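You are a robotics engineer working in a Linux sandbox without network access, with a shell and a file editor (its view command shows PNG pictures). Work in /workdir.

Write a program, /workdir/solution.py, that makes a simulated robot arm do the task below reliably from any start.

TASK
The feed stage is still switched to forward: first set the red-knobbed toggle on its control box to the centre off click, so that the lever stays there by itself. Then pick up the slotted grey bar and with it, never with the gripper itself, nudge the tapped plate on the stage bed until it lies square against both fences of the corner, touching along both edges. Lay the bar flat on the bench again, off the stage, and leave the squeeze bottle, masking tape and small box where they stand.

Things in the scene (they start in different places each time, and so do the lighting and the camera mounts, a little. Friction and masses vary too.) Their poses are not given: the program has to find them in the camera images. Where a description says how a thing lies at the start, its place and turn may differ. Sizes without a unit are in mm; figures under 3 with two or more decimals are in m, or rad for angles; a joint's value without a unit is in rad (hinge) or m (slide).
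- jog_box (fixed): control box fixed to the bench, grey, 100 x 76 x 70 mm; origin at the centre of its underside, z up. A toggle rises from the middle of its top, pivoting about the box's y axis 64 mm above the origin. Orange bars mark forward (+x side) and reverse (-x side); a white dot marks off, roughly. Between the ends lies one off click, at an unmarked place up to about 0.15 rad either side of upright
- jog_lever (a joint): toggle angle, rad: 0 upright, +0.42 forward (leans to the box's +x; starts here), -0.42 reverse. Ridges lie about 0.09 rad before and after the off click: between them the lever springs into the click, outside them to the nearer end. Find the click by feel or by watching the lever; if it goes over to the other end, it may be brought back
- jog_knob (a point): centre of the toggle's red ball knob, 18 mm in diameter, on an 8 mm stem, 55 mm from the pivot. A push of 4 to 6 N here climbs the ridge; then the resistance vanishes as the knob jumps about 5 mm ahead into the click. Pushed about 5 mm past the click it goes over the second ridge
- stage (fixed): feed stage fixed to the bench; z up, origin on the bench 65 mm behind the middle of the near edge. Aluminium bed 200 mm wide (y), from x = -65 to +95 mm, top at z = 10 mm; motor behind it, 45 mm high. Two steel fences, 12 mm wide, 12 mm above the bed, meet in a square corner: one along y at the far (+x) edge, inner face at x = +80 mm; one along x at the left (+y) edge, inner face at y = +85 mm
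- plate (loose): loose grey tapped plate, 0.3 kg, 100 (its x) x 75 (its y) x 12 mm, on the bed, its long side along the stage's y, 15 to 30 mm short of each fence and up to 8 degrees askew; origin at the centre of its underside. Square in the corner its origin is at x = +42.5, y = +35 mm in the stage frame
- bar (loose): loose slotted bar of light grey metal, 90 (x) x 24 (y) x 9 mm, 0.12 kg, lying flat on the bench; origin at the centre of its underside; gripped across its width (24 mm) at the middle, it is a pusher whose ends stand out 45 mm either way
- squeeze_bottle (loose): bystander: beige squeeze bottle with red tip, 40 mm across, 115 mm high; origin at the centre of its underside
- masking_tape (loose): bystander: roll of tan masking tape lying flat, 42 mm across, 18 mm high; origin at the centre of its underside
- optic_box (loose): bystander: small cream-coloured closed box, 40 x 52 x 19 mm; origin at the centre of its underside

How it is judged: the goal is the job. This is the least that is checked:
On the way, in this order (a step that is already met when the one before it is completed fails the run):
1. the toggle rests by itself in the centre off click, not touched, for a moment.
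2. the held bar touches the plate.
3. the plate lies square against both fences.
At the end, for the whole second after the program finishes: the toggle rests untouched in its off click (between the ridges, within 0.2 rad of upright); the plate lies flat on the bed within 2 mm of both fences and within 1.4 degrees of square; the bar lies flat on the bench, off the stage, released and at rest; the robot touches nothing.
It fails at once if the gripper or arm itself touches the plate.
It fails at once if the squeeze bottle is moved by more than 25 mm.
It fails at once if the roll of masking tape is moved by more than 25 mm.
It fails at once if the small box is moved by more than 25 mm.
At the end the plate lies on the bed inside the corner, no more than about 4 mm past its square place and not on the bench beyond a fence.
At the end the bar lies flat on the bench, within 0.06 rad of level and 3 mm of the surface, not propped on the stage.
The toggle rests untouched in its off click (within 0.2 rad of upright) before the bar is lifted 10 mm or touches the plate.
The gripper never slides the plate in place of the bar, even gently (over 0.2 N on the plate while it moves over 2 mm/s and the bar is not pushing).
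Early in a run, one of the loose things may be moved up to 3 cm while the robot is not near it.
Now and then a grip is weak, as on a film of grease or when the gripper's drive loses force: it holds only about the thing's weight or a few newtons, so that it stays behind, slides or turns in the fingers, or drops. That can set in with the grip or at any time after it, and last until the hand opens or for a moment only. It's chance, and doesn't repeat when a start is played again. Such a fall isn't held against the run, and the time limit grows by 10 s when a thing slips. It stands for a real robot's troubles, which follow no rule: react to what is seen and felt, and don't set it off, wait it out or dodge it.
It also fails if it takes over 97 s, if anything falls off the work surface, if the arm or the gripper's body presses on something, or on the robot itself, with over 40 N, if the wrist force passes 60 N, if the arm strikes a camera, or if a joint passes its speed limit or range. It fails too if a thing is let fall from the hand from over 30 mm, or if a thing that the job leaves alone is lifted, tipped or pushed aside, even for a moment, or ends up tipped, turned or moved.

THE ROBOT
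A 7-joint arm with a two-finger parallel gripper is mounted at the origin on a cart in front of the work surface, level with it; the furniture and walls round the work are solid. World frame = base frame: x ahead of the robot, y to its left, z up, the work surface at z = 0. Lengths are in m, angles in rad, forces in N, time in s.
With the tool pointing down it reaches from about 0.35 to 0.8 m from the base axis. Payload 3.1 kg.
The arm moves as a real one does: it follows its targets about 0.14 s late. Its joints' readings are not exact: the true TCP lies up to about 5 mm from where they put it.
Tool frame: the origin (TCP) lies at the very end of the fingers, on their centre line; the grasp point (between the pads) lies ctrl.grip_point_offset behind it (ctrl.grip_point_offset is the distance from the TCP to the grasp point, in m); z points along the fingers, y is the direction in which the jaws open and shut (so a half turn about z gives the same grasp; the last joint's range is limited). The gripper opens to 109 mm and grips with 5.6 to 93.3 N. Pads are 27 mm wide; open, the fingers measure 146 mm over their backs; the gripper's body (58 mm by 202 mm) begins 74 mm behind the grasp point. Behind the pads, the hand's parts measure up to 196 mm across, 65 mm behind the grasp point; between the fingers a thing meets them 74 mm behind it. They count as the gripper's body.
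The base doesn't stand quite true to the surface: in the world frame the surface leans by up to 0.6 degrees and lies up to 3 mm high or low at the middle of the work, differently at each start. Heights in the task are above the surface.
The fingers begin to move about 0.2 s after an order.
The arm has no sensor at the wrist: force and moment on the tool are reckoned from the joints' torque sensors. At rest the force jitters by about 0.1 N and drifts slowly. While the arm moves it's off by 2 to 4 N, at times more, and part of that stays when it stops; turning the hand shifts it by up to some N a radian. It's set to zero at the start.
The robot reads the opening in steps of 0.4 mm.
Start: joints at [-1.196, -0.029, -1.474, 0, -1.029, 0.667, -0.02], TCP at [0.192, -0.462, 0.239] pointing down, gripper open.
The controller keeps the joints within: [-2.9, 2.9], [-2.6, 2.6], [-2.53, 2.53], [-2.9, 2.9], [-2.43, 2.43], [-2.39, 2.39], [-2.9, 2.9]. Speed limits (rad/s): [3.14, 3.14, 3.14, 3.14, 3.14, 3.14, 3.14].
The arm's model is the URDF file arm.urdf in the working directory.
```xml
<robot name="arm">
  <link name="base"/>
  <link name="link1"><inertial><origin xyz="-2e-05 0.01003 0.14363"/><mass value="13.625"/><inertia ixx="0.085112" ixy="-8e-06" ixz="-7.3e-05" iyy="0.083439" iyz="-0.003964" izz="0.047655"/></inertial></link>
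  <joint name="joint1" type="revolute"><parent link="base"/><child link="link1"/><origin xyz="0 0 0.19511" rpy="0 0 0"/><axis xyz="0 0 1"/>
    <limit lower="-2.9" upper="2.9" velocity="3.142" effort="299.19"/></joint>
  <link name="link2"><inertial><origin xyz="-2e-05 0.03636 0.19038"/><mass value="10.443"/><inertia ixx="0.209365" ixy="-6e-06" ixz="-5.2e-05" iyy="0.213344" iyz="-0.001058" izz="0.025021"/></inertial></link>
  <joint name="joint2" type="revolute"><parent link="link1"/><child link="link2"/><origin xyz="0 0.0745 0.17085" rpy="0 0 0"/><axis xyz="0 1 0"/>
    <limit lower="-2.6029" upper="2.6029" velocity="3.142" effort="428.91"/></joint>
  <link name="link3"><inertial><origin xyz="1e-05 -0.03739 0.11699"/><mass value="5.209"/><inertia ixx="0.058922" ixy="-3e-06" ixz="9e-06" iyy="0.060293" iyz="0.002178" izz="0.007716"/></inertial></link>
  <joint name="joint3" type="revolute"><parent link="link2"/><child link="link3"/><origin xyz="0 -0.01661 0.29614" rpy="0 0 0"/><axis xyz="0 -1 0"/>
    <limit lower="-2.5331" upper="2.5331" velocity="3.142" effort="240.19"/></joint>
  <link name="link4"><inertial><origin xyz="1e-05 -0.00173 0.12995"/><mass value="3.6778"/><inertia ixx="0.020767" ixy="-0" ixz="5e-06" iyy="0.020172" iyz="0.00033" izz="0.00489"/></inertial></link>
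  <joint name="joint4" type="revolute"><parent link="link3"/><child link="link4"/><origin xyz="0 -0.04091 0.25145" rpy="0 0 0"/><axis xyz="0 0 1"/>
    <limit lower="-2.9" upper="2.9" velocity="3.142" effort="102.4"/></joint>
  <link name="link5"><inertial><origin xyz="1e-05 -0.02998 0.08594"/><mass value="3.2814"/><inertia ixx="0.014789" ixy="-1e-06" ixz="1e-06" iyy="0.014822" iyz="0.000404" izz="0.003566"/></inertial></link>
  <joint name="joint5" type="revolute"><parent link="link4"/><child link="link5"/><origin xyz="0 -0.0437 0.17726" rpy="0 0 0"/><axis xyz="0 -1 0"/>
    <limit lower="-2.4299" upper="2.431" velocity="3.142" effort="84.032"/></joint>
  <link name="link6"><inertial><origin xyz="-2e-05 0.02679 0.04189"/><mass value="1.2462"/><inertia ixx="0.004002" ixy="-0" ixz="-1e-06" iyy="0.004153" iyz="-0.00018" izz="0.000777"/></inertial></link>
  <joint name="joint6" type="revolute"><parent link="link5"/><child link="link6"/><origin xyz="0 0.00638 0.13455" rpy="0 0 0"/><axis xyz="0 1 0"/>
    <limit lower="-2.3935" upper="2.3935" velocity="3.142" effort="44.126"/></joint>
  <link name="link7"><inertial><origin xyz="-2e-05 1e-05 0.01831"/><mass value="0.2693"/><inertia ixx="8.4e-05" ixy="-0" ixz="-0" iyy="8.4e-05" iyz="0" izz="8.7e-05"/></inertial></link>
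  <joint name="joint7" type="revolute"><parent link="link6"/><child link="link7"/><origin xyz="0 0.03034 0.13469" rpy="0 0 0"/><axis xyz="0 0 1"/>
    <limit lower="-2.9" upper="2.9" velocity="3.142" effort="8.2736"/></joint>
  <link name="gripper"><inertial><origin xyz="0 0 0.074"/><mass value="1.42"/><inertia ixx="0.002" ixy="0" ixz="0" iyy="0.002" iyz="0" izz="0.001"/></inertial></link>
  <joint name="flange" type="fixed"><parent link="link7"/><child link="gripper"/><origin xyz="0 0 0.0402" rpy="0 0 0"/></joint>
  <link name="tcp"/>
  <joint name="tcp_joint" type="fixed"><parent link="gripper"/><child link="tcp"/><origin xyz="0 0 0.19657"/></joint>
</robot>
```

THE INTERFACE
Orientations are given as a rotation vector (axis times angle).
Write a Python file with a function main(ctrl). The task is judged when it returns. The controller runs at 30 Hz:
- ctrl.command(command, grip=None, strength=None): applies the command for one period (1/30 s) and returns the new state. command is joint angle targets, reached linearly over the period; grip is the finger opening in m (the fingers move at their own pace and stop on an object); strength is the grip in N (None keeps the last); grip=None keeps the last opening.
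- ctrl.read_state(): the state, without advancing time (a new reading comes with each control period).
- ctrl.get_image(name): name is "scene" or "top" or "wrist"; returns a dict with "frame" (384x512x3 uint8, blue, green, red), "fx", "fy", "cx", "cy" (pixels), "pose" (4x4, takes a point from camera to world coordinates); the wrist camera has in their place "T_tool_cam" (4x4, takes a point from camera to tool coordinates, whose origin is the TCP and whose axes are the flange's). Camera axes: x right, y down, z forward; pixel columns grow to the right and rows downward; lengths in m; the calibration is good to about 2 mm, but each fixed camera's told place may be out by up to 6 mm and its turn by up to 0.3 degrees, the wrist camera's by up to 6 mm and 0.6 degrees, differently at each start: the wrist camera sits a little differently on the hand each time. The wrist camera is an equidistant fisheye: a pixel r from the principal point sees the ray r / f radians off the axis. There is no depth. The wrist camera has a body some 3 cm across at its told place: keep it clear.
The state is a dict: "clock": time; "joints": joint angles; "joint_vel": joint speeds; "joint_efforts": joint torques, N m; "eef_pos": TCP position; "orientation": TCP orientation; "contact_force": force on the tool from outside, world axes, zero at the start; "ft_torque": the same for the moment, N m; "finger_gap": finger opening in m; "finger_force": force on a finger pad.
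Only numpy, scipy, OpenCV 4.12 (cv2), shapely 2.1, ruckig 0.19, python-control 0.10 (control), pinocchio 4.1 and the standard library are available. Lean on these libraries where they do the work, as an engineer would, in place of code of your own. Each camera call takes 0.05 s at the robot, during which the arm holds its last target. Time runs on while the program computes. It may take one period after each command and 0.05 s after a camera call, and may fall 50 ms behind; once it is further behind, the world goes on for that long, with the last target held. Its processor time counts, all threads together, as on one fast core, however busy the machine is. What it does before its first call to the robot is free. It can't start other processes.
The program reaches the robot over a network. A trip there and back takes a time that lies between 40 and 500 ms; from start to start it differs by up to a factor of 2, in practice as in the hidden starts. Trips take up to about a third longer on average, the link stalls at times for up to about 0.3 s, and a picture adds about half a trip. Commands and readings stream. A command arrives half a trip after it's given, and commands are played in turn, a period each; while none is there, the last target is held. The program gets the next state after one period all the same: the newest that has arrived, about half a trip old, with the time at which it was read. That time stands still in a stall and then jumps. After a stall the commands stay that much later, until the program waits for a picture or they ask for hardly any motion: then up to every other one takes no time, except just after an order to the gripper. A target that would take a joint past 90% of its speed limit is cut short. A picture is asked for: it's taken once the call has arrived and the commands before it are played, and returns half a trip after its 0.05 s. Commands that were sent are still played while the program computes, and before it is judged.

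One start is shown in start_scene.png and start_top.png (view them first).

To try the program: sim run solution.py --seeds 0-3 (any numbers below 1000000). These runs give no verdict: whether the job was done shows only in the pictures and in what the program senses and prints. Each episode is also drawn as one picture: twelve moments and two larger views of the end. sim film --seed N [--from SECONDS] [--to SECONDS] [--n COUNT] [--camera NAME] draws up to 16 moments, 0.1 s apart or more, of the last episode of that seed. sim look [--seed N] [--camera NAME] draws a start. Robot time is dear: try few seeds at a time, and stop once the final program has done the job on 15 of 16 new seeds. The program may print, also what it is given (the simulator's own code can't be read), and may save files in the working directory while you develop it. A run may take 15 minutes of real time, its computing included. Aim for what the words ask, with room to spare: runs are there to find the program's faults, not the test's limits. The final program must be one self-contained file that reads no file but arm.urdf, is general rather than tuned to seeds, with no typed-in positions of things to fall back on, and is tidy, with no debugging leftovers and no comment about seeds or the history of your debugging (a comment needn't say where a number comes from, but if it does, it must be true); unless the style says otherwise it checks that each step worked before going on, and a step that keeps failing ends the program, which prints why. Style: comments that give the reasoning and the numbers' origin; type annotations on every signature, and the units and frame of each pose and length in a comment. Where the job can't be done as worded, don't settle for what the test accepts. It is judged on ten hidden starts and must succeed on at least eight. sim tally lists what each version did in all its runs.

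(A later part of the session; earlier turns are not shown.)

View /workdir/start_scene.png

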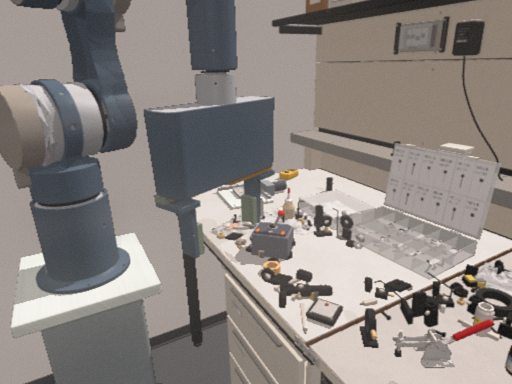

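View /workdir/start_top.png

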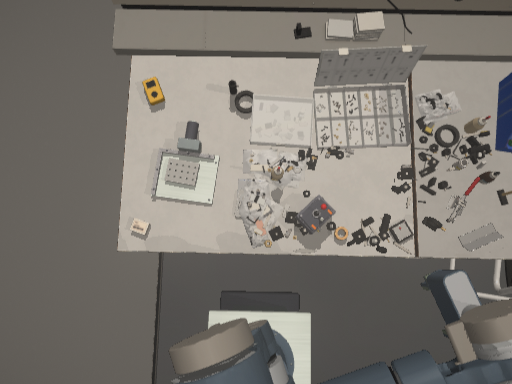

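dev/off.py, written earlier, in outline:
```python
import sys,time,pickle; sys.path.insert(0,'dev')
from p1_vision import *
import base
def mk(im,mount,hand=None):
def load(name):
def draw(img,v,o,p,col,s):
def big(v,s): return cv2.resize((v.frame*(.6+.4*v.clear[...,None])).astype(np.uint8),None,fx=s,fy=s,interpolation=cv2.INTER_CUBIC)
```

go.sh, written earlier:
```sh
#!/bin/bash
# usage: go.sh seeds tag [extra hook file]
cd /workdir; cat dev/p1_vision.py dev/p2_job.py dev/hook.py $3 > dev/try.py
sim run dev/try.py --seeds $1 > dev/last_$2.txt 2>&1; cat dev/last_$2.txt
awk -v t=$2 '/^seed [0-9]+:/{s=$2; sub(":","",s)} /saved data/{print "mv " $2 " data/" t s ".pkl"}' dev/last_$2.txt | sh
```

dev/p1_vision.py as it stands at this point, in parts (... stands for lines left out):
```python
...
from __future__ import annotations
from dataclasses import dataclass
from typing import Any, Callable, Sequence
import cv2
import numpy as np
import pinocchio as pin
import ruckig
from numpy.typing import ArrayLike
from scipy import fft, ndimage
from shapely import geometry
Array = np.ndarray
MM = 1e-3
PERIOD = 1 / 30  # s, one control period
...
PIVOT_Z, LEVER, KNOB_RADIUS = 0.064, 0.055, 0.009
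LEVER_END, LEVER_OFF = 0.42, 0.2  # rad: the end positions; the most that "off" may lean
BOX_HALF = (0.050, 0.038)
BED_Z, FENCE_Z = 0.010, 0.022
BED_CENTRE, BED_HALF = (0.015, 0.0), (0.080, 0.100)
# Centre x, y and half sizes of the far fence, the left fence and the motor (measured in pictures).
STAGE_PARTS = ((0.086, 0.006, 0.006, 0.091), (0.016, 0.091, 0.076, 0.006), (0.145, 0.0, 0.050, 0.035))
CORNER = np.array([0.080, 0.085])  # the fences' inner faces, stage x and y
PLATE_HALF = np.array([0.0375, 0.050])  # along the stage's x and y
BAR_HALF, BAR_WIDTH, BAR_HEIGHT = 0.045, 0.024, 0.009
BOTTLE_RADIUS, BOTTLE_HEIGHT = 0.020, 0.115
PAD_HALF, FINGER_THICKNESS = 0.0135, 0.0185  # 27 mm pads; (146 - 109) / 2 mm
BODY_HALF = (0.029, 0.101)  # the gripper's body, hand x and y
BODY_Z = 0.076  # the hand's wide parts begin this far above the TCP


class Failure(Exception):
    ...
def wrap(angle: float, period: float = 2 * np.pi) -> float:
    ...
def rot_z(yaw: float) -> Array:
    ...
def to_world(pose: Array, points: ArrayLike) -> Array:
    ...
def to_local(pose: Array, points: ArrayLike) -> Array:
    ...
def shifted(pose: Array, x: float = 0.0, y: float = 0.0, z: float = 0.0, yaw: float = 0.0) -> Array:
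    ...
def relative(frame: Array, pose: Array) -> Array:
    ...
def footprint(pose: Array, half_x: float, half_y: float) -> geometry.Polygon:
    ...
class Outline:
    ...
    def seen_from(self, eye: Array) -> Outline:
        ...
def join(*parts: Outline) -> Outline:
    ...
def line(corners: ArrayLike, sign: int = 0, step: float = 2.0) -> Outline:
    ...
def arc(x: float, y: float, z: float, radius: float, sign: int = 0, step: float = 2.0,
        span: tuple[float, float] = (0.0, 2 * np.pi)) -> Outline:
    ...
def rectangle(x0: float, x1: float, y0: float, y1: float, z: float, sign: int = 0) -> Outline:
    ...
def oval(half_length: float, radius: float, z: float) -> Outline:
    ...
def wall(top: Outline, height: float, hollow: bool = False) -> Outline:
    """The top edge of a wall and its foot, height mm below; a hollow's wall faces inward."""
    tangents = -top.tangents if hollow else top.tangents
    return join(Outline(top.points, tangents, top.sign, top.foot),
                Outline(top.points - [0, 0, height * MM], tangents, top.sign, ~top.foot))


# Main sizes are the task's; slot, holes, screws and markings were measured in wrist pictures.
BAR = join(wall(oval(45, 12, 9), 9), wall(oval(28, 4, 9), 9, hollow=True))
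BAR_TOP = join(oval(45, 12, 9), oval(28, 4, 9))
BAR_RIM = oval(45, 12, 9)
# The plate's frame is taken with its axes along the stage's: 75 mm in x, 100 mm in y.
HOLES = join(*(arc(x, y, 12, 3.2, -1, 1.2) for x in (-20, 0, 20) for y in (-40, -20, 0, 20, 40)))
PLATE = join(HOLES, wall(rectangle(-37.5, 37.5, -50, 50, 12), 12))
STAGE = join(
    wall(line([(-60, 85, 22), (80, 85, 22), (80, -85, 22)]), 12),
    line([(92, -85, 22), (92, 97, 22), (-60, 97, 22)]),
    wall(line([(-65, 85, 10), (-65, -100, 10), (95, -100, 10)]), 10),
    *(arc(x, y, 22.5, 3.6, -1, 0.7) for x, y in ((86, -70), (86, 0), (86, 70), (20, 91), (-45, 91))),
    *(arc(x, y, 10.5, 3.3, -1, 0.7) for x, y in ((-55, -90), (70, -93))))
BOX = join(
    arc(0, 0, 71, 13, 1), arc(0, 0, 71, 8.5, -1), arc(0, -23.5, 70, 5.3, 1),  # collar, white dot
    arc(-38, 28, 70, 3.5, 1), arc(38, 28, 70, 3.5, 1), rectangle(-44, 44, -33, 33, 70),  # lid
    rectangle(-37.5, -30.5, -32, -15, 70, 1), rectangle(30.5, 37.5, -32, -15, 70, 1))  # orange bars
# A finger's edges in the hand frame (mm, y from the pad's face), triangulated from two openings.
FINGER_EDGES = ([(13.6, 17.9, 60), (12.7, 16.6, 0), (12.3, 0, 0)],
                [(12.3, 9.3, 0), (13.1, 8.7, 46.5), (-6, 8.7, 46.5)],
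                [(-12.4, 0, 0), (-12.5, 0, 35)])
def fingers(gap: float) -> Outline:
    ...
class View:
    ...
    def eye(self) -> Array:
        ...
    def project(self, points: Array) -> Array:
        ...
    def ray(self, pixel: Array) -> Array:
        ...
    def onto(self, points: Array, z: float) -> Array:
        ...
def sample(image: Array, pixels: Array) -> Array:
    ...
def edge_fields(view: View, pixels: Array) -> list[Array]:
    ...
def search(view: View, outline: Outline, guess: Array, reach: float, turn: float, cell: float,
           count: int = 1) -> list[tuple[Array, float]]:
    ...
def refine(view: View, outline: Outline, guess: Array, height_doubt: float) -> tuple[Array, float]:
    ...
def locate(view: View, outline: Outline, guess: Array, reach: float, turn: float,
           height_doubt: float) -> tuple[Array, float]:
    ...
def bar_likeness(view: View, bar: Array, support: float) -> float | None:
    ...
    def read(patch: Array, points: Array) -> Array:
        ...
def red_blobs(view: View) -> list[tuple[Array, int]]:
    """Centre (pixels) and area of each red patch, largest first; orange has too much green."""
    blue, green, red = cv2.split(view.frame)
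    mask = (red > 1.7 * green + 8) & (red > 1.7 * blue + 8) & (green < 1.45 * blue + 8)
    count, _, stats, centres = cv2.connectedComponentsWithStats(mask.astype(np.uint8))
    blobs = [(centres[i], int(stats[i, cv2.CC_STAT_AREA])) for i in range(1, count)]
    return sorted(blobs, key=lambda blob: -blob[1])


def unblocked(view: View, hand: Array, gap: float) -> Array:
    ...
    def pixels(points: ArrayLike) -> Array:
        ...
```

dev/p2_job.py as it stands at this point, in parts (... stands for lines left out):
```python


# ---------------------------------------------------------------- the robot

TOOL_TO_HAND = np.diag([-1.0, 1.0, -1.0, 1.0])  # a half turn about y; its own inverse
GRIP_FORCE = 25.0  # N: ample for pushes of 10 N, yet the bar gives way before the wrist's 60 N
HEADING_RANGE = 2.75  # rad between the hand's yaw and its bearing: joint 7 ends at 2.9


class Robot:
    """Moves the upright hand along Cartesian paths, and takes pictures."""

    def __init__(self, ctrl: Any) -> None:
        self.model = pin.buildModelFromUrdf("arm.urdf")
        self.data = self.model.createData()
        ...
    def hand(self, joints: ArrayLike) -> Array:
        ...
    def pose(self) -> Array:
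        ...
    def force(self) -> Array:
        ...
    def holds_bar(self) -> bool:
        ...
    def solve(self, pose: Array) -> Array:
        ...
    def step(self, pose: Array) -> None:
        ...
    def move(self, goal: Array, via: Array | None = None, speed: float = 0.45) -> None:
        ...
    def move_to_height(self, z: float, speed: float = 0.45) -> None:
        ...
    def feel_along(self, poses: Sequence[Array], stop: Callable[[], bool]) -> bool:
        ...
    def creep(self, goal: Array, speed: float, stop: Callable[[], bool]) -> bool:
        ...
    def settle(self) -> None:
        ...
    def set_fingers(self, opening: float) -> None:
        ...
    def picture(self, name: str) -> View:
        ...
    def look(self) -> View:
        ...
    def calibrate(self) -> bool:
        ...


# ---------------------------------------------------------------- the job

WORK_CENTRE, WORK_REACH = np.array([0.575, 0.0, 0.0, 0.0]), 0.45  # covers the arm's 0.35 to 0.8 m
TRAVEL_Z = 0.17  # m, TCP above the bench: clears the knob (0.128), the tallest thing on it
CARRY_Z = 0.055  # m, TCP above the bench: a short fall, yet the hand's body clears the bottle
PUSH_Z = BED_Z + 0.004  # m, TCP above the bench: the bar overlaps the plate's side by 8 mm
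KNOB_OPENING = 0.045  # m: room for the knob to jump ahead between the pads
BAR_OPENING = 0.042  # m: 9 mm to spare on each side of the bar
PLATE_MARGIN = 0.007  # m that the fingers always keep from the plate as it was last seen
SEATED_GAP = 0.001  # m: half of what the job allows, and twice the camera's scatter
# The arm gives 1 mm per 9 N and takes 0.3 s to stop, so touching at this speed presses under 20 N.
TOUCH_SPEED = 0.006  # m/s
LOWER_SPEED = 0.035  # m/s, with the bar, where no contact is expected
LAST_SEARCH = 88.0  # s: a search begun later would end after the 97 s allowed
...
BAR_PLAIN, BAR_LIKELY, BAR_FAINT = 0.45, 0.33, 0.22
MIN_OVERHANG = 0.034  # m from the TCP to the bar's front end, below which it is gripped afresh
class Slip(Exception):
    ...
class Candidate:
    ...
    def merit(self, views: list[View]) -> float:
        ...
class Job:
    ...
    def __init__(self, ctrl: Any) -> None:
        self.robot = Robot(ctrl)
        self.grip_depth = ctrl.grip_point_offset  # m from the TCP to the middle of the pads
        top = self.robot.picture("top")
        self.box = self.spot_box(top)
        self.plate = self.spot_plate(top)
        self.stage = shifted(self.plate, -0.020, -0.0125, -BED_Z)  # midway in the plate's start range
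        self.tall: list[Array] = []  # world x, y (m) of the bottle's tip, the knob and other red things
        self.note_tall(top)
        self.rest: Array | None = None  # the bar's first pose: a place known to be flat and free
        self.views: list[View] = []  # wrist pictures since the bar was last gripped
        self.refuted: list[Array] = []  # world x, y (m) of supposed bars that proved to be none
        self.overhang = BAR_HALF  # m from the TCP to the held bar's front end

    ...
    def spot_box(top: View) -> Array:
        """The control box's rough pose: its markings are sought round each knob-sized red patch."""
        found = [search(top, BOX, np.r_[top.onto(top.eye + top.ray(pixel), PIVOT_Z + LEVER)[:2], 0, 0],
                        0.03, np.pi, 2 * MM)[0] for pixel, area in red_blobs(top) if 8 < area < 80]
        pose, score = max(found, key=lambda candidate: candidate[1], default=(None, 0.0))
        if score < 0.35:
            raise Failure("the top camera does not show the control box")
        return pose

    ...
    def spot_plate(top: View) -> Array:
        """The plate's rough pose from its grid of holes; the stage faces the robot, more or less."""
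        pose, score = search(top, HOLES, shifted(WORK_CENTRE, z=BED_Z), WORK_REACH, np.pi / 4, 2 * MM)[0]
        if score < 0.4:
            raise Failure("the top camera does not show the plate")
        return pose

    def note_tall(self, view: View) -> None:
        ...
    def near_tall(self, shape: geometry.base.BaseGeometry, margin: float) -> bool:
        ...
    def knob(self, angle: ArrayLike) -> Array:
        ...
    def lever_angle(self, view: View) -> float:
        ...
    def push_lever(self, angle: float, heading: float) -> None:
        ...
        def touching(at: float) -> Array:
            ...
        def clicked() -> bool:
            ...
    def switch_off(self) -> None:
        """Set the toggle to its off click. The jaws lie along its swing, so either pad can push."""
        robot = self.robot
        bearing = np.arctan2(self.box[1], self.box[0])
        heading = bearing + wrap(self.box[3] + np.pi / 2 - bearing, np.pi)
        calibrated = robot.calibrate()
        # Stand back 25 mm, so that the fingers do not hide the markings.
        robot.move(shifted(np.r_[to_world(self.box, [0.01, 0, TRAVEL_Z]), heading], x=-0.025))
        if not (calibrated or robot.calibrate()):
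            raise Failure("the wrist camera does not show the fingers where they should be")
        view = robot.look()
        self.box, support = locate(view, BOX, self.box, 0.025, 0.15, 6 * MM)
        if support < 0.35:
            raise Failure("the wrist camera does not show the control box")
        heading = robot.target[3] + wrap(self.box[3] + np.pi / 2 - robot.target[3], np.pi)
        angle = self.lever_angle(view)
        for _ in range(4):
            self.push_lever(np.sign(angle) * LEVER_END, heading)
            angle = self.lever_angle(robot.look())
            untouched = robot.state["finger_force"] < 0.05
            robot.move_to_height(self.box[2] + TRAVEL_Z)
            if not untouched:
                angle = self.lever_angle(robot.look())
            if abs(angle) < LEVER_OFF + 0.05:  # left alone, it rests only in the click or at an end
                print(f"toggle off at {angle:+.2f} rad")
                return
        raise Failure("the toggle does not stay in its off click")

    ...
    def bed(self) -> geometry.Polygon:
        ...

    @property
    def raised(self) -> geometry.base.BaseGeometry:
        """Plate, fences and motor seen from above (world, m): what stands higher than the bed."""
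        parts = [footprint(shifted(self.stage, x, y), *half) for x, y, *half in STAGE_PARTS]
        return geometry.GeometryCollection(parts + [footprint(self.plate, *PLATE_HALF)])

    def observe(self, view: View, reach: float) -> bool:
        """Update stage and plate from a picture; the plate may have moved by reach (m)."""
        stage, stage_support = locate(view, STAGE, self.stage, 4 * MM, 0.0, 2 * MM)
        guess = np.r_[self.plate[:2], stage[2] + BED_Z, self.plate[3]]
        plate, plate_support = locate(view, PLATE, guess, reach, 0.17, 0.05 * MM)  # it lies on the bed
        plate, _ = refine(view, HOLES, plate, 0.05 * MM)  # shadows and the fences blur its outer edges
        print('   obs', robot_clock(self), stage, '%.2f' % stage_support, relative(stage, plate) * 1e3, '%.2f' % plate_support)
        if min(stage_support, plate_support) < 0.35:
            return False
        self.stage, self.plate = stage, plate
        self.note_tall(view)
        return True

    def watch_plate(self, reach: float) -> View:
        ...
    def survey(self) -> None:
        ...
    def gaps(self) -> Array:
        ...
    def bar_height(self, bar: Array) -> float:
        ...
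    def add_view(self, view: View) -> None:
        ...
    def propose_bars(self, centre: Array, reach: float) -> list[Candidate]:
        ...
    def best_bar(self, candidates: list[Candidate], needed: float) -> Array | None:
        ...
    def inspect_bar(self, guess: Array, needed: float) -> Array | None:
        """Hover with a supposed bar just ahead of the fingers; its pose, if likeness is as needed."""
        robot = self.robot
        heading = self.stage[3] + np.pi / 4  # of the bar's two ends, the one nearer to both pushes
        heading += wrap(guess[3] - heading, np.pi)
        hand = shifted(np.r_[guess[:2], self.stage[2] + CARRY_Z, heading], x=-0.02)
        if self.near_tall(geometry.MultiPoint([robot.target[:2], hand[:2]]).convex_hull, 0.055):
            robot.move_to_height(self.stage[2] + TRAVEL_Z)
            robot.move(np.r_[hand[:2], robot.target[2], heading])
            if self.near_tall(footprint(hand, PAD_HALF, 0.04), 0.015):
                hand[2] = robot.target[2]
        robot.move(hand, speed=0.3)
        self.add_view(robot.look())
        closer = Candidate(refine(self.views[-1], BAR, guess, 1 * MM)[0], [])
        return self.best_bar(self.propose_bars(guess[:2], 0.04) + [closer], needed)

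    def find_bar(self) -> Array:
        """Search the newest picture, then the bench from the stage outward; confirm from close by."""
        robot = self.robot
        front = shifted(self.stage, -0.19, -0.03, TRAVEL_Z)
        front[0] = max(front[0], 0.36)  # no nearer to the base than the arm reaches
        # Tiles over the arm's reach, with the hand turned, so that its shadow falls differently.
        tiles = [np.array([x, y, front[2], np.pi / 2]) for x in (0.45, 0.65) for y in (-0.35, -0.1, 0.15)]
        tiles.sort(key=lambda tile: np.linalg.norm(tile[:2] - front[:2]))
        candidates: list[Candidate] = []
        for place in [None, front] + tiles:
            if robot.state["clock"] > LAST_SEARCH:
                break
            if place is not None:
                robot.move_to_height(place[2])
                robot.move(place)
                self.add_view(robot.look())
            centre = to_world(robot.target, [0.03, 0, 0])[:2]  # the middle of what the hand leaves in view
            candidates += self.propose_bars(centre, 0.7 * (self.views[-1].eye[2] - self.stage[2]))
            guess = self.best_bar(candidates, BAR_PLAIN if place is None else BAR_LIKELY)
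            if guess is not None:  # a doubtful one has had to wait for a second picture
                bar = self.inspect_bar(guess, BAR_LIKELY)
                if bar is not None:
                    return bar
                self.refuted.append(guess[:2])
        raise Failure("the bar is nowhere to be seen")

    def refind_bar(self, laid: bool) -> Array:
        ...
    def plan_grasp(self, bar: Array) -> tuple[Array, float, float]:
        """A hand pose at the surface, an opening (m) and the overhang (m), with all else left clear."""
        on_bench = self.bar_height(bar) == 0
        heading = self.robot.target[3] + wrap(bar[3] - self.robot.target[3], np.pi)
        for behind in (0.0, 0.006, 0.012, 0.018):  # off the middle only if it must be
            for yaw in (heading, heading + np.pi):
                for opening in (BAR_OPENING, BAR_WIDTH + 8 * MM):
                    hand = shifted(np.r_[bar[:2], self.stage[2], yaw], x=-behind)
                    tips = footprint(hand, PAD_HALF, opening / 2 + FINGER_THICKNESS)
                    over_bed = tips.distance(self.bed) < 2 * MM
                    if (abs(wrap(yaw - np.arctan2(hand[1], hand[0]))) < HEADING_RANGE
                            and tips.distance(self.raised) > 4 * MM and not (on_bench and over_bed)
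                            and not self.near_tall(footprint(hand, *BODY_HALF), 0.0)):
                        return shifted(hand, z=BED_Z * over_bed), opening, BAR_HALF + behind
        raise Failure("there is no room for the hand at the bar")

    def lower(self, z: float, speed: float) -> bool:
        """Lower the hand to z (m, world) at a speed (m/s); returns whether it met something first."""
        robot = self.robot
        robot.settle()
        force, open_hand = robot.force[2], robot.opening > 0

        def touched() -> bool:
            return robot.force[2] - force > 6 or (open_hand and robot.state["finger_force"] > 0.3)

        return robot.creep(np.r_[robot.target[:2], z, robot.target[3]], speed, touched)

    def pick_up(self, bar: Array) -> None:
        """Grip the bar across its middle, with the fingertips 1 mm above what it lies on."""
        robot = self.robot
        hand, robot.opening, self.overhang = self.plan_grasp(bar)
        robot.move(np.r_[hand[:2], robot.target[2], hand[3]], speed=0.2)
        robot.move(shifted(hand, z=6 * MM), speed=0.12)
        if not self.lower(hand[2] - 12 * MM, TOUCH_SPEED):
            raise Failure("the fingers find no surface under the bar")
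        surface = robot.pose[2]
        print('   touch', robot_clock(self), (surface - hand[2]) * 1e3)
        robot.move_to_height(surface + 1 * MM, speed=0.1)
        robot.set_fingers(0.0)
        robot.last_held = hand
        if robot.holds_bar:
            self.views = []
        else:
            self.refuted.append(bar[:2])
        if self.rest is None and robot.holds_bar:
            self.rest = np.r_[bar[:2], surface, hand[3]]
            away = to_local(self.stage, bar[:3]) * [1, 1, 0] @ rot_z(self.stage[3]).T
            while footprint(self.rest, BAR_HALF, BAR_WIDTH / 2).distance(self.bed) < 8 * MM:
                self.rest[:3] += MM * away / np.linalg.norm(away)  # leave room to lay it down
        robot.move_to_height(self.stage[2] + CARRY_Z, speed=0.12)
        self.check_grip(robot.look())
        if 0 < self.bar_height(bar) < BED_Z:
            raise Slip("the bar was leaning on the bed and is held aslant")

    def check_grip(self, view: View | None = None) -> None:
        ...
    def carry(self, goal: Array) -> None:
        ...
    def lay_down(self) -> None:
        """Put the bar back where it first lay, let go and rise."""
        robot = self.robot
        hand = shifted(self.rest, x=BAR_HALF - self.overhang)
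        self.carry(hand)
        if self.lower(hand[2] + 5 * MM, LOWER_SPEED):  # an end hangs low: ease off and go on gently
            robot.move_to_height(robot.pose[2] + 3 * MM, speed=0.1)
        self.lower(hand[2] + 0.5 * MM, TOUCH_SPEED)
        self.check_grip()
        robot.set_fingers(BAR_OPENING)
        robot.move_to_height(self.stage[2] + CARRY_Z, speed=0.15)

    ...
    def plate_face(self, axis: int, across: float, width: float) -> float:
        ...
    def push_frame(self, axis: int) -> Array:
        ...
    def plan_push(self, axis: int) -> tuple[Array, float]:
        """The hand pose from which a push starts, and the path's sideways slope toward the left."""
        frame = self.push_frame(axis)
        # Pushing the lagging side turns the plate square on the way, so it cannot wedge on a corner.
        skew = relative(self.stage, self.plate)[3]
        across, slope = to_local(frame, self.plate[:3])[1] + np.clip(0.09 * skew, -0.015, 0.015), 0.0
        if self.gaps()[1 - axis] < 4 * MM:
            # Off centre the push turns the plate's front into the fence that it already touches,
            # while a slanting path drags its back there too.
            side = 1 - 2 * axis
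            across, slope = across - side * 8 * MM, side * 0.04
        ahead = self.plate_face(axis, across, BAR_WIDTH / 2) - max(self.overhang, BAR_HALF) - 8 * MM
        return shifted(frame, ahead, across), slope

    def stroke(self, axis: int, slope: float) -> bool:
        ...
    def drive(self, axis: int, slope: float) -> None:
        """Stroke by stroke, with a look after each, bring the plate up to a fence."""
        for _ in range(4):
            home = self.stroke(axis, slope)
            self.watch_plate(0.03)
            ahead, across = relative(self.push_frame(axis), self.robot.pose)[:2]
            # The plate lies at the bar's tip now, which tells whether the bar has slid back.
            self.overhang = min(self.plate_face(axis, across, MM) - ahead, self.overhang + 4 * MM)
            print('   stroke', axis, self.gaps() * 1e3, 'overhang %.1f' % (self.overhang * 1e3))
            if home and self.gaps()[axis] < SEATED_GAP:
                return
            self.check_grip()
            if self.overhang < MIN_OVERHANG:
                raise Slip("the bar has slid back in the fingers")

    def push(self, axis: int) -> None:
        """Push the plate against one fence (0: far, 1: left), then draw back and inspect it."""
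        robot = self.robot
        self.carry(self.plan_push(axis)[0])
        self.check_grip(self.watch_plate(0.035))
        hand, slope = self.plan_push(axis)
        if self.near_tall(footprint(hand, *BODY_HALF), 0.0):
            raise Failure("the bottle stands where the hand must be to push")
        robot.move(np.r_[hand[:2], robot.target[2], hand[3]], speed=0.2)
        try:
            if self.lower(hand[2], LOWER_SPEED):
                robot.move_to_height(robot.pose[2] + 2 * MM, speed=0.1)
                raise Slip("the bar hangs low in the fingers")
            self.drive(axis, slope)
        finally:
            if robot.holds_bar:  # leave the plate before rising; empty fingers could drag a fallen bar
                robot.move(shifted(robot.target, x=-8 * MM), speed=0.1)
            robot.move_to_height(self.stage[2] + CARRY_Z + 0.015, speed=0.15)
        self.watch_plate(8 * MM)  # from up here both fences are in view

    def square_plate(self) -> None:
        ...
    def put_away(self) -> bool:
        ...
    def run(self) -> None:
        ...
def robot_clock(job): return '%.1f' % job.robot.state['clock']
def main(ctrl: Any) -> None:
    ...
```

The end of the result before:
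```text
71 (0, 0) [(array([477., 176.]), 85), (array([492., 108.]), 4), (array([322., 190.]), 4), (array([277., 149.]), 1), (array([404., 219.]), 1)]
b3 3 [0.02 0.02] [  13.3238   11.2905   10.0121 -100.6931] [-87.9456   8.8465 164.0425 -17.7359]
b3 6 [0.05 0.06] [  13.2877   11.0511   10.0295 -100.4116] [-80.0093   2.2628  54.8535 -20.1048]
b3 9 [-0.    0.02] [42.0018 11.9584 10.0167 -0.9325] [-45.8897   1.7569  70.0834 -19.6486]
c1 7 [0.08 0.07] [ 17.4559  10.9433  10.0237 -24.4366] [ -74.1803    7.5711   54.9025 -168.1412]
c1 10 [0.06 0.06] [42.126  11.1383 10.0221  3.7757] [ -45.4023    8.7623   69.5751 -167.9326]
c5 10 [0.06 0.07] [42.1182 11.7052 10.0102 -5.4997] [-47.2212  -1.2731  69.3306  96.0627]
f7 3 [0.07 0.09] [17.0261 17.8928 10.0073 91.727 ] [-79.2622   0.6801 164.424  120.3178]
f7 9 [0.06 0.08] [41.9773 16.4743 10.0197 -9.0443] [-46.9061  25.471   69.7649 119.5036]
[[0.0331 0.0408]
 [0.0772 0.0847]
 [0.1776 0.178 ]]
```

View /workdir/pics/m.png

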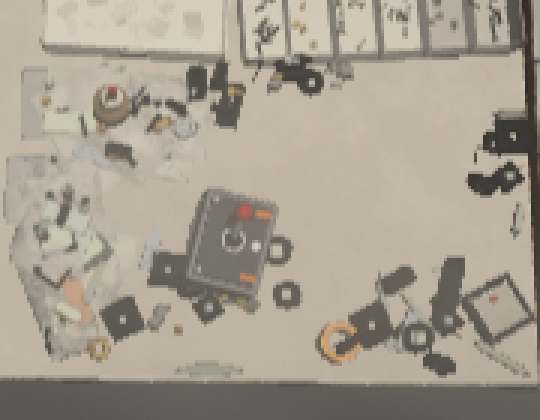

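```bash
cd /workdir; cat > dev/t.py <<'E'
from off import *
import matplotlib; matplotlib.use('Agg'); import matplotlib.pyplot as plt
t=pickle.load(open('data/p0.pkl','rb'))['top']; K=[];O=[];Sa=[];T=[]
for s in range(78):
    f=cv2.imread(f'looks/top_{s}.png').astype(np.float32); v=View(f,np.array([t['fx'],t['fy']]),np.array([t['cx'],t['cy']]),t['pose'],False,np.ones(f.shape[:2],np.float32))
    b,sc=max([search(v,BOX,np.r_[v.onto(v.eye+v.ray(p),.119)[:2],0,0],.03,np.pi,.002)[0] for p,a in red_blobs(v) if 3<a<80],key=lambda c:c[1])
    g=lambda P:sample(f,v.project(to_world(b,P))[None])[0].mean(0)
    K.append(g([[.0224,0,.114],[.025,.003,.114],[.02,-.003,.114]])); O.append(g([[-.034,-.024,.07]]))
    r=cv2.blur(f,(3,3))[212:240,250:275].reshape(-1,3); Sa.append(r[((r[:,2]-r[:,1])/r[:,2]).argmax()])
    r=f[135:200,245:310].reshape(-1,3); T.append(r[((r[:,2]-r[:,1])/(r[:,2]+30)).argmax()])
for X,c in ((K,'ro'),(O,'y.'),(Sa,'b.'),(T,'m+')):
    X=np.array(X); plt.plot((X[:,2]-X[:,1])/X[:,2],(X[:,1]-X[:,0])/(X[:,2]-X[:,1]),c)
plt.grid(); plt.ylim(-.3,1.5); plt.xlabel('(R-G)/R'); plt.ylabel('(G-B)/(R-G)'); plt.savefig('pics/p.png'); print(K[71],Sa[71],T[71])
E
python dev/t.py
```

View /workdir/pics/p.png

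```text
[ 90.9974  99.1908 173.9336] [135.5556 160.6667 196.3333] [ 80.  86. 178.]
```

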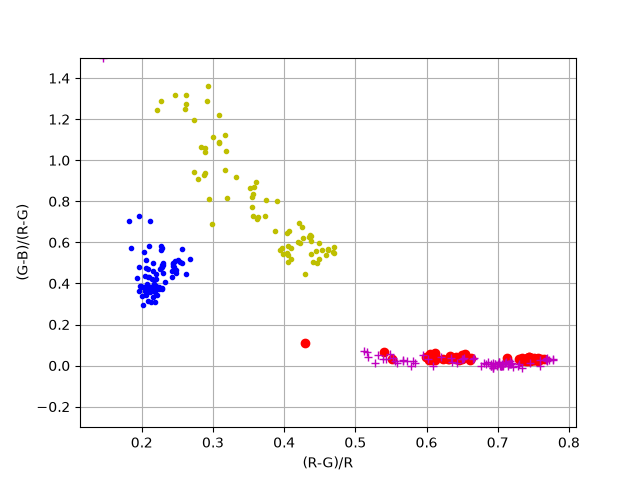

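```bash
cd /workdir; python - <<'E'
def rep(a,b):
    global s
    assert s.count(a)==1,a
    s=s.replace(a,b)
def between(a,b,new):
    global s
    i=s.index(a); j=s.index(b,i); s=s[:i]+new+s[j:]
s=open('dev/p1_vision.py').read()
between("HOLES = join(","BOX = join(",'''HOLE_CENTRES = [(x, y) for x in (-20, 0, 20) for y in (-40, -20, 0, 20, 40)]
# The top camera sees the holes as dark dots; the wrist camera can see the bright bed through them.
HOLE_DOTS = join(*(arc(x, y, 12, 3.2, sign=-1) for x, y in HOLE_CENTRES))
HOLES = join(*(wall(arc(x, y, 12, 3.2), 12, hollow=True) for x, y in HOLE_CENTRES))
PLATE = join(HOLES, wall(rectangle(-37.5, 37.5, -50, 50, 12), 12))
SCREWS = join(
    *(arc(x, y, 22.5, 3.6, -1, 0.7) for x, y in ((86, -70), (86, 0), (86, 70), (20, 91), (-45, 91))),
    *(arc(x, y, 10.5, 3.3, -1, 0.7) for x, y in ((-55, -90), (70, -93))))
STAGE = join(
    SCREWS,
    wall(line([(-60, 85, 22), (80, 85, 22), (80, -85, 22)]), 12),  # the fences' inner faces
    line([(92, -85, 22), (92, 97, 22), (-60, 97, 22)]),  # their outer edges
    wall(line([(-65, 85, 10), (-65, -100, 10), (95, -100, 10)]), 10))  # the bed's open sides
''')
rep('''largest first; orange has too much green."""
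    blue, green, red = cv2.split(view.frame)
    mask = (red > 1.7 * green + 8) & (red > 1.7 * blue + 8) & (green < 1.45 * blue + 8)
''','''largest first."""
    blue, green, red = cv2.split(view.frame)
    # Both limits lie midway between the reds and the orange and salmon things in practice pictures.
    mask = (red - green > np.maximum(0.34 * red, 15)) & (np.abs(green - blue) < 0.27 * (red - green))
''')
open('dev/p1_vision.py','w').write(s)
s=open('dev/p2_job.py').read()
rep("if 8 < area < 80]","if area > 8]")
rep("search(top, HOLES,","search(top, HOLE_DOTS,")
between("    def observe(","    def gaps(",'''    def observe(self, view: View, expected: Array) -> bool:
        """Update stage and plate from a picture, given the plate's expected pose; False if unseen."""
        stage, stage_support = locate(view, STAGE, self.stage, 4 * MM, 0.0, 2 * MM)
        # Round marks settle the last half millimetre: long edges are biased by their shadows.
        stage, _ = refine(view, SCREWS, stage, 2 * MM)
        expected = np.r_[expected[:2], stage[2] + BED_Z, expected[3]]
        cell = np.linalg.norm(view.eye - expected[:3]) / view.focal[0]
        near, far = (search(view, PLATE, expected, reach, 0.17, cell)[0] for reach in (0.011, 0.045))
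        # One hole pitch away the plate matches almost as well, so a surprise must be clearly better.
        plate, plate_support = refine(view, PLATE, (far if far[1] > near[1] + 0.04 else near)[0], 0.05 * MM)
        plate, _ = refine(view, HOLES, plate, 0.05 * MM)  # its height is known: it lies on the bed
        print('   obs', robot_clock(self), stage, '%.2f' % stage_support, relative(stage, plate) * 1e3, '%.2f' % plate_support)
        if min(stage_support, plate_support) < 0.3:
            return False
        self.stage, self.plate = stage, plate
        self.note_tall(view)
        return True

    def watch_plate(self, expected: Array) -> View:
        """Look and observe, twice if need be: the hand must not go on without knowing the plate."""
        for _ in range(2):
            view = self.robot.look()
            if self.observe(view, expected):
                return view
        raise Failure("the wrist camera has lost the plate or the stage")

    def survey(self) -> None:
        """Look down on the stage and the bench before it, and fix the poses of stage and plate."""
        self.robot.opening = BAR_OPENING
        for back in (0.08, 0.13):  # m from the stage's origin; a second place moves the hand's shadow
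            self.robot.move(np.r_[to_world(self.stage, [-back, 0, 0])[:2], self.box[2] + TRAVEL_Z, self.stage[3]])
            view = self.robot.look()
            # The reach allows for the top camera's error and the plate's unknown place on the bed.
            self.stage, _ = locate(view, STAGE, self.stage, 0.05, 0.25, 6 * MM)
            if self.observe(view, shifted(self.stage, *PLATE_START)):
                self.add_view(view)
                return
        raise Failure("the wrist camera does not show the stage and the plate")

''')
rep("shifted(self.plate, -0.020, -0.0125, -BED_Z)  # midway in the plate's start range","shifted(self.plate, *-PLATE_START)")
rep("""        force, open_hand = robot.force[2], robot.opening > 0

        def touched() -> bool:
            return robot.force[2] - force > 6 or (open_hand and robot.state["finger_force"] > 0.3)

        return robot.creep(np.r_[robot.target[:2], z, robot.target[3]], speed, touched)
""","""        force = robot.force[2]

        def touched() -> bool:
            if robot.opening > 0:  # empty pads feel a touch sooner than the arm does
                return robot.state["finger_force"] > 0.3 or robot.force[2] - force > 6
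            self.check_grip()  # else the fingers would come down on the fallen bar
            return robot.force[2] - force > 6

        return robot.creep(np.r_[robot.target[:2], z, robot.target[3]], speed, touched)
""")
rep("""            self.watch_plate(0.03)
            ahead, across = relative(self.push_frame(axis), self.robot.pose)[:2]
""","""            frame = self.push_frame(axis)
            ahead, across = relative(frame, self.robot.target)[:2]
            pushed = max(ahead + self.overhang - self.plate_face(axis, across, MM), 0.0)
            self.watch_plate(self.plate + np.r_[rot_z(frame[3]) @ [pushed, 0, 0], 0])
            ahead, across = relative(self.push_frame(axis), self.robot.pose)[:2]
""")
rep("self.watch_plate(0.035)","self.watch_plate(self.plate)")
rep("self.watch_plate(8 * MM)","self.watch_plate(self.plate)")
rep("""        self.lower(hand[2] + 0.5 * MM, TOUCH_SPEED)
        self.check_grip()
""","""        self.lower(hand[2] + 0.5 * MM, TOUCH_SPEED)
""")
open('dev/p2_job.py','w').write(s)
s=open('dev/p1_vision.py').read()
rep("BAR_HALF, BAR_WIDTH,","PLATE_START = np.array([0.018, 0.011, BED_Z])  # stage frame: about the middle of its start range\nBAR_HALF, BAR_WIDTH,")
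open('dev/p1_vision.py','w').write(s)
E
dev/go.sh 10,71,4,50 i | grep -v -e "  gaps" -e drawn -e saved -e held
```

```text
seed 10: ran (50.2 s, 2.72 s of it while the program computed)
  peaks (forces smoothed over 0.04 s; joint_speed as a share of its limit): {'wrist_N': 12.28, 'joint_speed': 0.54}
  printed:
    toggle off at +0.09 rad
       obs 11.3 [ 0.5898  0.2221  0.0025 -0.1517] 0.89 [20.539   7.0763 10.0168 95.8088] 0.68
       best 11.3 None 0.45
       best 13.9 [0.4089 0.2663 0.0031 0.7819] 0.64
       best 16.3 [0.4095 0.2667 0.0043 0.7725] 0.62
       touch 19.4 2.441603447349683
       obs 23.8 [ 0.5898  0.2225  0.0036 -0.1515] 0.87 [20.5469  6.678  10.0542 91.5654] 0.75
       obs 27.6 [ 0.5894  0.2229  0.0037 -0.1501] 0.80 [40.6831  5.6125 10.0621  5.4624] 0.83
       stroke 0 [ 2.0901 29.5923] overhang 44.3
       obs 28.9 [ 0.5894  0.2229  0.0036 -0.15  ] 0.77 [42.3968  5.5211 10.0396  2.4767] 0.76
       stroke 0 [ 0.227  29.5717] overhang 44.3
       obs 31.2 [ 0.5894  0.2227  0.0032 -0.151 ] 0.80 [42.7918  5.5153 10.03   -5.7613] 0.75
       obs 33.4 [ 0.5896  0.2226  0.0021 -0.1503] 0.75 [42.7062  6.3191 10.0228  3.707 ] 0.71
       obs 37.3 [ 0.5892  0.2229  0.0032 -0.1496] 0.73 [42.635  30.0172 10.0124  5.4086] 0.77
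       stroke 1 [0.1354 5.1856] overhang 44.6
       obs 39.0 [ 0.5892  0.2231  0.0035 -0.1509] 0.66 [42.503  35.0492 10.0075  2.8875] 0.72
       stroke 1 [0.1414 0.059 ] overhang 44.5
       obs 41.3 [ 0.5891  0.2227  0.0032 -0.1508] 0.72 [42.5502 35.1576  9.9988  1.458 ] 0.71
       best 48.6 [0.4099 0.2671 0.0047 0.7819] 0.58
    done: the plate is 0.0 and -0.1 mm from the fences, the bar on the bench
seed 71: ran (50.42 s, 2.42 s of it while the program computed)
  peaks (forces smoothed over 0.04 s; joint_speed as a share of its limit): {'wrist_N': 10.97, 'joint_speed': 0.54}
  printed:
    toggle off at +0.06 rad
       obs 11.6 [ 0.6123  0.278  -0.0019  0.0488] 0.83 [ 15.8237   5.8981  10.0075 -90.3186] 0.77
       best 11.6 None 0.45
       best 13.9 [ 0.4697  0.262  -0.0013  1.2732] 0.62
       best 16.3 [ 0.4706  0.2639 -0.0018  1.2743] 0.58
       touch 19.8 -0.23603387041059265
       obs 24.3 [ 0.6125  0.2796 -0.0017  0.0498] 0.79 [ 15.5903   6.1165  10.0518 -85.0587] 0.77
       obs 28.1 [ 0.612   0.2804 -0.0017  0.0491] 0.74 [37.7116  7.2876 10.1035  9.0542] 0.78
       stroke 0 [ 5.2412 28.0519] overhang 46.1
       obs 29.7 [ 0.612   0.2804 -0.0016  0.0485] 0.65 [42.4293  7.3153 10.0581 -0.1701] 0.82
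       stroke 0 [ 0.0792 27.6911] overhang 46.0
       obs 32.0 [ 0.612   0.2797 -0.0019  0.0481] 0.70 [42.7265  7.1569 10.0293 -0.7369] 0.71
       obs 34.2 [ 0.6129  0.281  -0.0029  0.0462] 0.68 [42.2378  7.1542 10.0288  3.3247] 0.76
       obs 38.1 [ 0.6115  0.2806 -0.0004  0.051 ] 0.60 [42.8036 32.3644  9.9655 -2.0159] 0.87
       stroke 1 [-0.2028  2.7112] overhang 45.8
       obs 39.5 [ 0.6122  0.2808 -0.0024  0.0495] 0.59 [42.2918 35.5394 10.0607  2.7889] 0.71
       stroke 1 [ 0.3477 -0.4348] overhang 46.0
       obs 41.8 [ 0.6123  0.2807 -0.0029  0.049 ] 0.62 [42.5585 35.4452 10.0155  1.0446] 0.71
       best 48.8 [ 0.4703  0.2632 -0.0021  1.2842] 0.59
    done: the plate is -0.0 and -0.4 mm from the fences, the bar on the bench
seed 4: ran (48.47 s, 2.11 s of it while the program computed)
  peaks (forces smoothed over 0.04 s; joint_speed as a share of its limit): {'wrist_N': 9.45, 'joint_speed': 0.58}
  printed:
    toggle off at +0.09 rad
       obs 11.5 [ 0.5534  0.3093  0.0026 -0.1777] 0.89 [ 21.9997  10.6868  10.0084 -85.9697] 0.68
       best 11.5 [ 0.5474  0.0942  0.0032 -0.9944] 0.76
       best 14.8 [ 0.5491  0.0962  0.0042 -0.998 ] 0.70
       touch 18.0 2.0976183341517727
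       obs 23.1 [ 0.5535  0.3101  0.0031 -0.1765] 0.90 [ 21.8871  10.6421  10.0461 -87.2956] 0.73
       obs 27.1 [ 0.5534  0.3105  0.0036 -0.1764] 0.82 [42.5951 11.8142 10.0632  0.7697] 0.78
       stroke 0 [-0.0566 23.2147] overhang 45.4
       obs 28.0 [ 0.5534  0.3106  0.0036 -0.1768] 0.81 [42.5968 11.7769 10.0664  0.4235] 0.76
       stroke 0 [-0.0757 23.239 ] overhang 43.4
       obs 30.2 [ 0.5533  0.3102  0.0034 -0.177 ] 0.84 [42.8367 11.7813 10.0214  2.9704] 0.77
       obs 32.5 [ 0.5536  0.31    0.0021 -0.1766] 0.75 [42.5263 12.0765 10.0019  3.1011] 0.74
       obs 36.7 [ 0.5534  0.3106  0.0032 -0.176 ] 0.68 [42.6385 34.1653 10.0061  2.5629] 0.79
       stroke 1 [-0.0104  0.9308] overhang 43.1
       obs 37.9 [ 0.5534  0.3108  0.0032 -0.1767] 0.69 [42.6936 35.1539  9.9861  4.0484] 0.71
       stroke 1 [ 0.0088 -0.0021] overhang 41.7
       obs 40.2 [ 0.5534  0.31    0.003  -0.1771] 0.70 [42.7292 35.0638 10.0064  6.7491] 0.61
       best 46.9 [ 0.5499  0.0952  0.0037 -1.0017] 0.62
    done: the plate is 0.1 and 0.2 mm from the fences, the bar on the bench
seed 50: ran (48.3 s, 2.06 s of it while the program computed)
  peaks (forces smoothed over 0.04 s; joint_speed as a share of its limit): {'wrist_N': 11.05, 'joint_speed': 0.56}
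  printed:
    toggle off at -0.10 rad
       obs 12.4 [0.5927 0.2652 0.     0.1758] 0.85 [16.1585 14.6096 10.0183 16.3024] 0.81
       best 12.4 [ 0.5084  0.1438  0.0008 -1.5449] 0.63
       best 15.0 [ 0.5081  0.145   0.0045 -1.5514] 0.67
       touch 18.4 0.9451456025287293
       obs 23.0 [0.5923 0.2659 0.001  0.177 ] 0.68 [16.0865 14.6027 10.0419 14.9566] 0.87
       obs 26.9 [0.592  0.266  0.0011 0.1778] 0.67 [39.4351 13.9911 10.0658 -3.3899] 0.87
       stroke 0 [ 3.2344 21.136 ] overhang 44.1
       obs 28.4 [0.592  0.266  0.0013 0.178 ] 0.62 [42.6717 14.0155 10.0227  0.1318] 0.78
       stroke 0 [-0.1652 20.9894] overhang 44.1
       obs 30.7 [0.592  0.2657 0.0009 0.1774] 0.61 [42.6118 14.0585 10.007  -0.8592] 0.87
       obs 33.1 [ 0.5924  0.2662 -0.0001  0.1762] 0.65 [42.4596 14.4706 10.0265  1.0333] 0.76
       obs 37.5 [0.5918 0.2666 0.0013 0.1758] 0.60 [42.6617 35.1793 10.0201  0.4827] 0.77
       stroke 1 [-0.1376 -0.1612] overhang 44.2
       obs 39.8 [0.5918 0.266  0.0007 0.1773] 0.58 [42.5901 35.3019 10.0097 -0.7084] 0.72
       best 46.7 [0.5082 0.144  0.0004 1.592 ] 0.66
    done: the plate is -0.1 and -0.3 mm from the fences, the bar on the bench
4 run
```

```bash
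cd /workdir; python - <<'E'
def rep(a,b):
    global s
    assert s.count(a)==1,a
    s=s.replace(a,b)
s=open('dev/p2_job.py').read()
rep("PUSH_Z = BED_Z + 0.004  # m, TCP above the bench: the bar overlaps the plate's side by 8 mm","PUSH_Z = BED_Z + 0.0055  # m, TCP above the bench: the bar clears the bed and meets 7 mm of the plate")
rep("if self.lower(hand[2] + 5 * MM, LOWER_SPEED):","if self.lower(hand[2] + BED_Z, LOWER_SPEED):")
rep("robot.move(shifted(hand, z=6 * MM), speed=0.12)","robot.move(shifted(hand, z=7 * MM), speed=0.12)")
rep("""        hand = shifted(np.r_[guess[:2], self.stage[2] + CARRY_Z, heading], x=-0.02)
""","""        if not turnable(np.r_[guess[:3], heading]):
            heading += np.pi
        hand = shifted(np.r_[guess[:2], self.stage[2] + CARRY_Z, heading], x=-0.02)
        if robot.target[2] < hand[2] - 5 * MM:
            robot.move_to_height(hand[2], speed=0.15)
""")
rep("""                    if (abs(wrap(yaw - np.arctan2(hand[1], hand[0]))) < HEADING_RANGE
                            and tips.distance(self.raised) > 4 * MM and not (on_bench and over_bed)
""","""                    if (turnable(hand) and tips.distance(self.raised) > 4 * MM
                            and not (on_bench and over_bed)
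""")
rep("""HEADING_RANGE = 2.75  # rad between the hand's yaw and its bearing: joint 7 ends at 2.9

""",'''

def turnable(hand: Array) -> bool:
    """Whether joint 7 (range 2.9), which takes up the yaw less the bearing, allows a hand pose."""
    return abs(wrap(hand[3] - np.arctan2(hand[1], hand[0]))) < 2.75

''')
rep("""        self.add_view(robot.look())
        closer =""","""        view = robot.look()
        if self.bar_height(guess) > 0:  # a bar that fell on the stage may have knocked the plate
            self.observe(view, self.plate)
        self.add_view(view)
        closer =""")
rep("refine(self.views[-1], BAR, guess, 1 * MM)","refine(view, BAR, guess, 1 * MM)")
open('dev/p2_job.py','w').write(s)
E
cat > dev/inj2.py <<'E'

_cmd = _Tap.command
def _faulty(s, q, grip=None, strength=None):
    if not hasattr(s, 'now'): s.now = 0; s.blind = 0; s.t0 = None; s.low = None
    if grip == 0 and s.t0 is None: s.t0 = s.now
    loose = s.low is not None and s.low + .2 < s.now < s.low + 2.6
    st = dict(_cmd(s, q, grip=.0258 if loose and grip == 0 else grip, strength=strength)); s.now = st['clock']
    if s.t0 is not None and s.low is None and s.now > s.t0 + 3 and st['eef_pos'][2] < .022: s.low = s.now; print('   INJECT loose', s.now)
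    if s.now < 10 and s.t0 is None: st['finger_force'] = 0.0
    return st
_Tap.command = _faulty
E
dev/go.sh 25 j dev/inj2.py | grep -v -e "  gaps" -e saved -e "obs"; cat > dev/t.py <<'E'
from off import *
import glob,os,collections
for f in sorted(glob.glob('data/[c-j][0-9]*.pkl')):
    name=os.path.basename(f)[:-4]; top,V,w,log=load(name); P=[]
    for v in [top]+V[3:]:
        for p,a in red_blobs(v):
            if a>=(6 if v.fisheye else 1):
                q=v.onto(v.eye+v.ray(p),.11)[:2]
                if q[1]>-.06 and not any(np.linalg.norm(q-o)<.02 for o in P): P.append(q)
    print(name,np.round(P,3).tolist())
E
python dev/t.py
```

```text
seed 25: ran (81.08 s, 2.47 s of it while the program computed)
  peaks (forces smoothed over 0.04 s; joint_speed as a share of its limit): {'wrist_N': 19.74, 'joint_speed': 0.55}
  printed:
    toggle off at +0.09 rad
       best 20.6 [ 0.5188  0.0845 -0.0006 -0.877 ] 0.53
       best 23.9 [ 0.52    0.0838  0.0008 -0.8792] 0.57
       touch 27.2 2.466400649240152
       held 29.7 [ 2.3379  0.153  -1.1264 -0.504 ] 0.68 0.85
       held 32.3 [ 0.7733 -0.1361 -0.7824  2.3361] 0.80 0.80
       INJECT loose 33.9167
       stroke 0 [33.0975 29.9764] overhang 23.8
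    the bar has slid back in the fingers: it will be gripped afresh
       best 45.7 [ 0.5175  0.0865  0.0012 -0.8828] 0.60
       touch 49.1 1.2251537946728628
       held 51.6 [ 2.2132  0.118  -1.139   0.4789] 0.69 0.86
       held 54.3 [ 0.6785 -0.1384 -0.9249  0.7683] 0.77 0.78
       stroke 0 [ 7.1298 28.9136] overhang 45.9
       stroke 0 [-0.1172 28.6991] overhang 45.8
       held 63.9 [ 0.4397  0.2328 -0.9483 -0.8135] 0.76 0.78
       stroke 1 [-0.1886  3.2786] overhang 45.8
       stroke 1 [-0.2689  0.0392] overhang 45.7
       best 79.5 [0.5198 0.0828 0.0015 2.2461] 0.60
    done: the plate is -0.1 and 0.0 mm from the fences, the bar on the bench
seed 25 drawn, picture: /workdir/pics/film_35_25.png
1 run
c1 [[0.555, 0.006], [0.552, -0.019]]
c12 [[0.613, -0.033]]
c20 [[0.551, 0.006]]
c5 [[0.61, -0.049]]
d36 []
d37 [[0.562, -0.037]]
d43 [[0.604, -0.002], [0.605, -0.024]]
d56 [[0.585, -0.005]]
d61 [[0.541, -0.016]]
d73 [[0.602, -0.047]]
e37 [[0.562, -0.037]]
e43 [[0.604, -0.002], [0.605, -0.024]]
e73 [[0.602, -0.047]]
f2 [[0.61, -0.026]]
f7 [[0.585, -0.017]]
f9 [[0.578, -0.016]]
g73 [[0.602, -0.047]]
h10 [[0.599, 0.045]]
h14 []
h2 [[0.61, -0.026]]
h43 [[0.604, -0.002], [0.605, -0.024]]
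i10 [[0.599, 0.045]]
i4 [[0.605, 0.037], [0.613, 0.016]]
i50 [[0.532, 0.023]]
i71 [[0.612, -0.03]]
j25 [[0.61, -0.008]]
```

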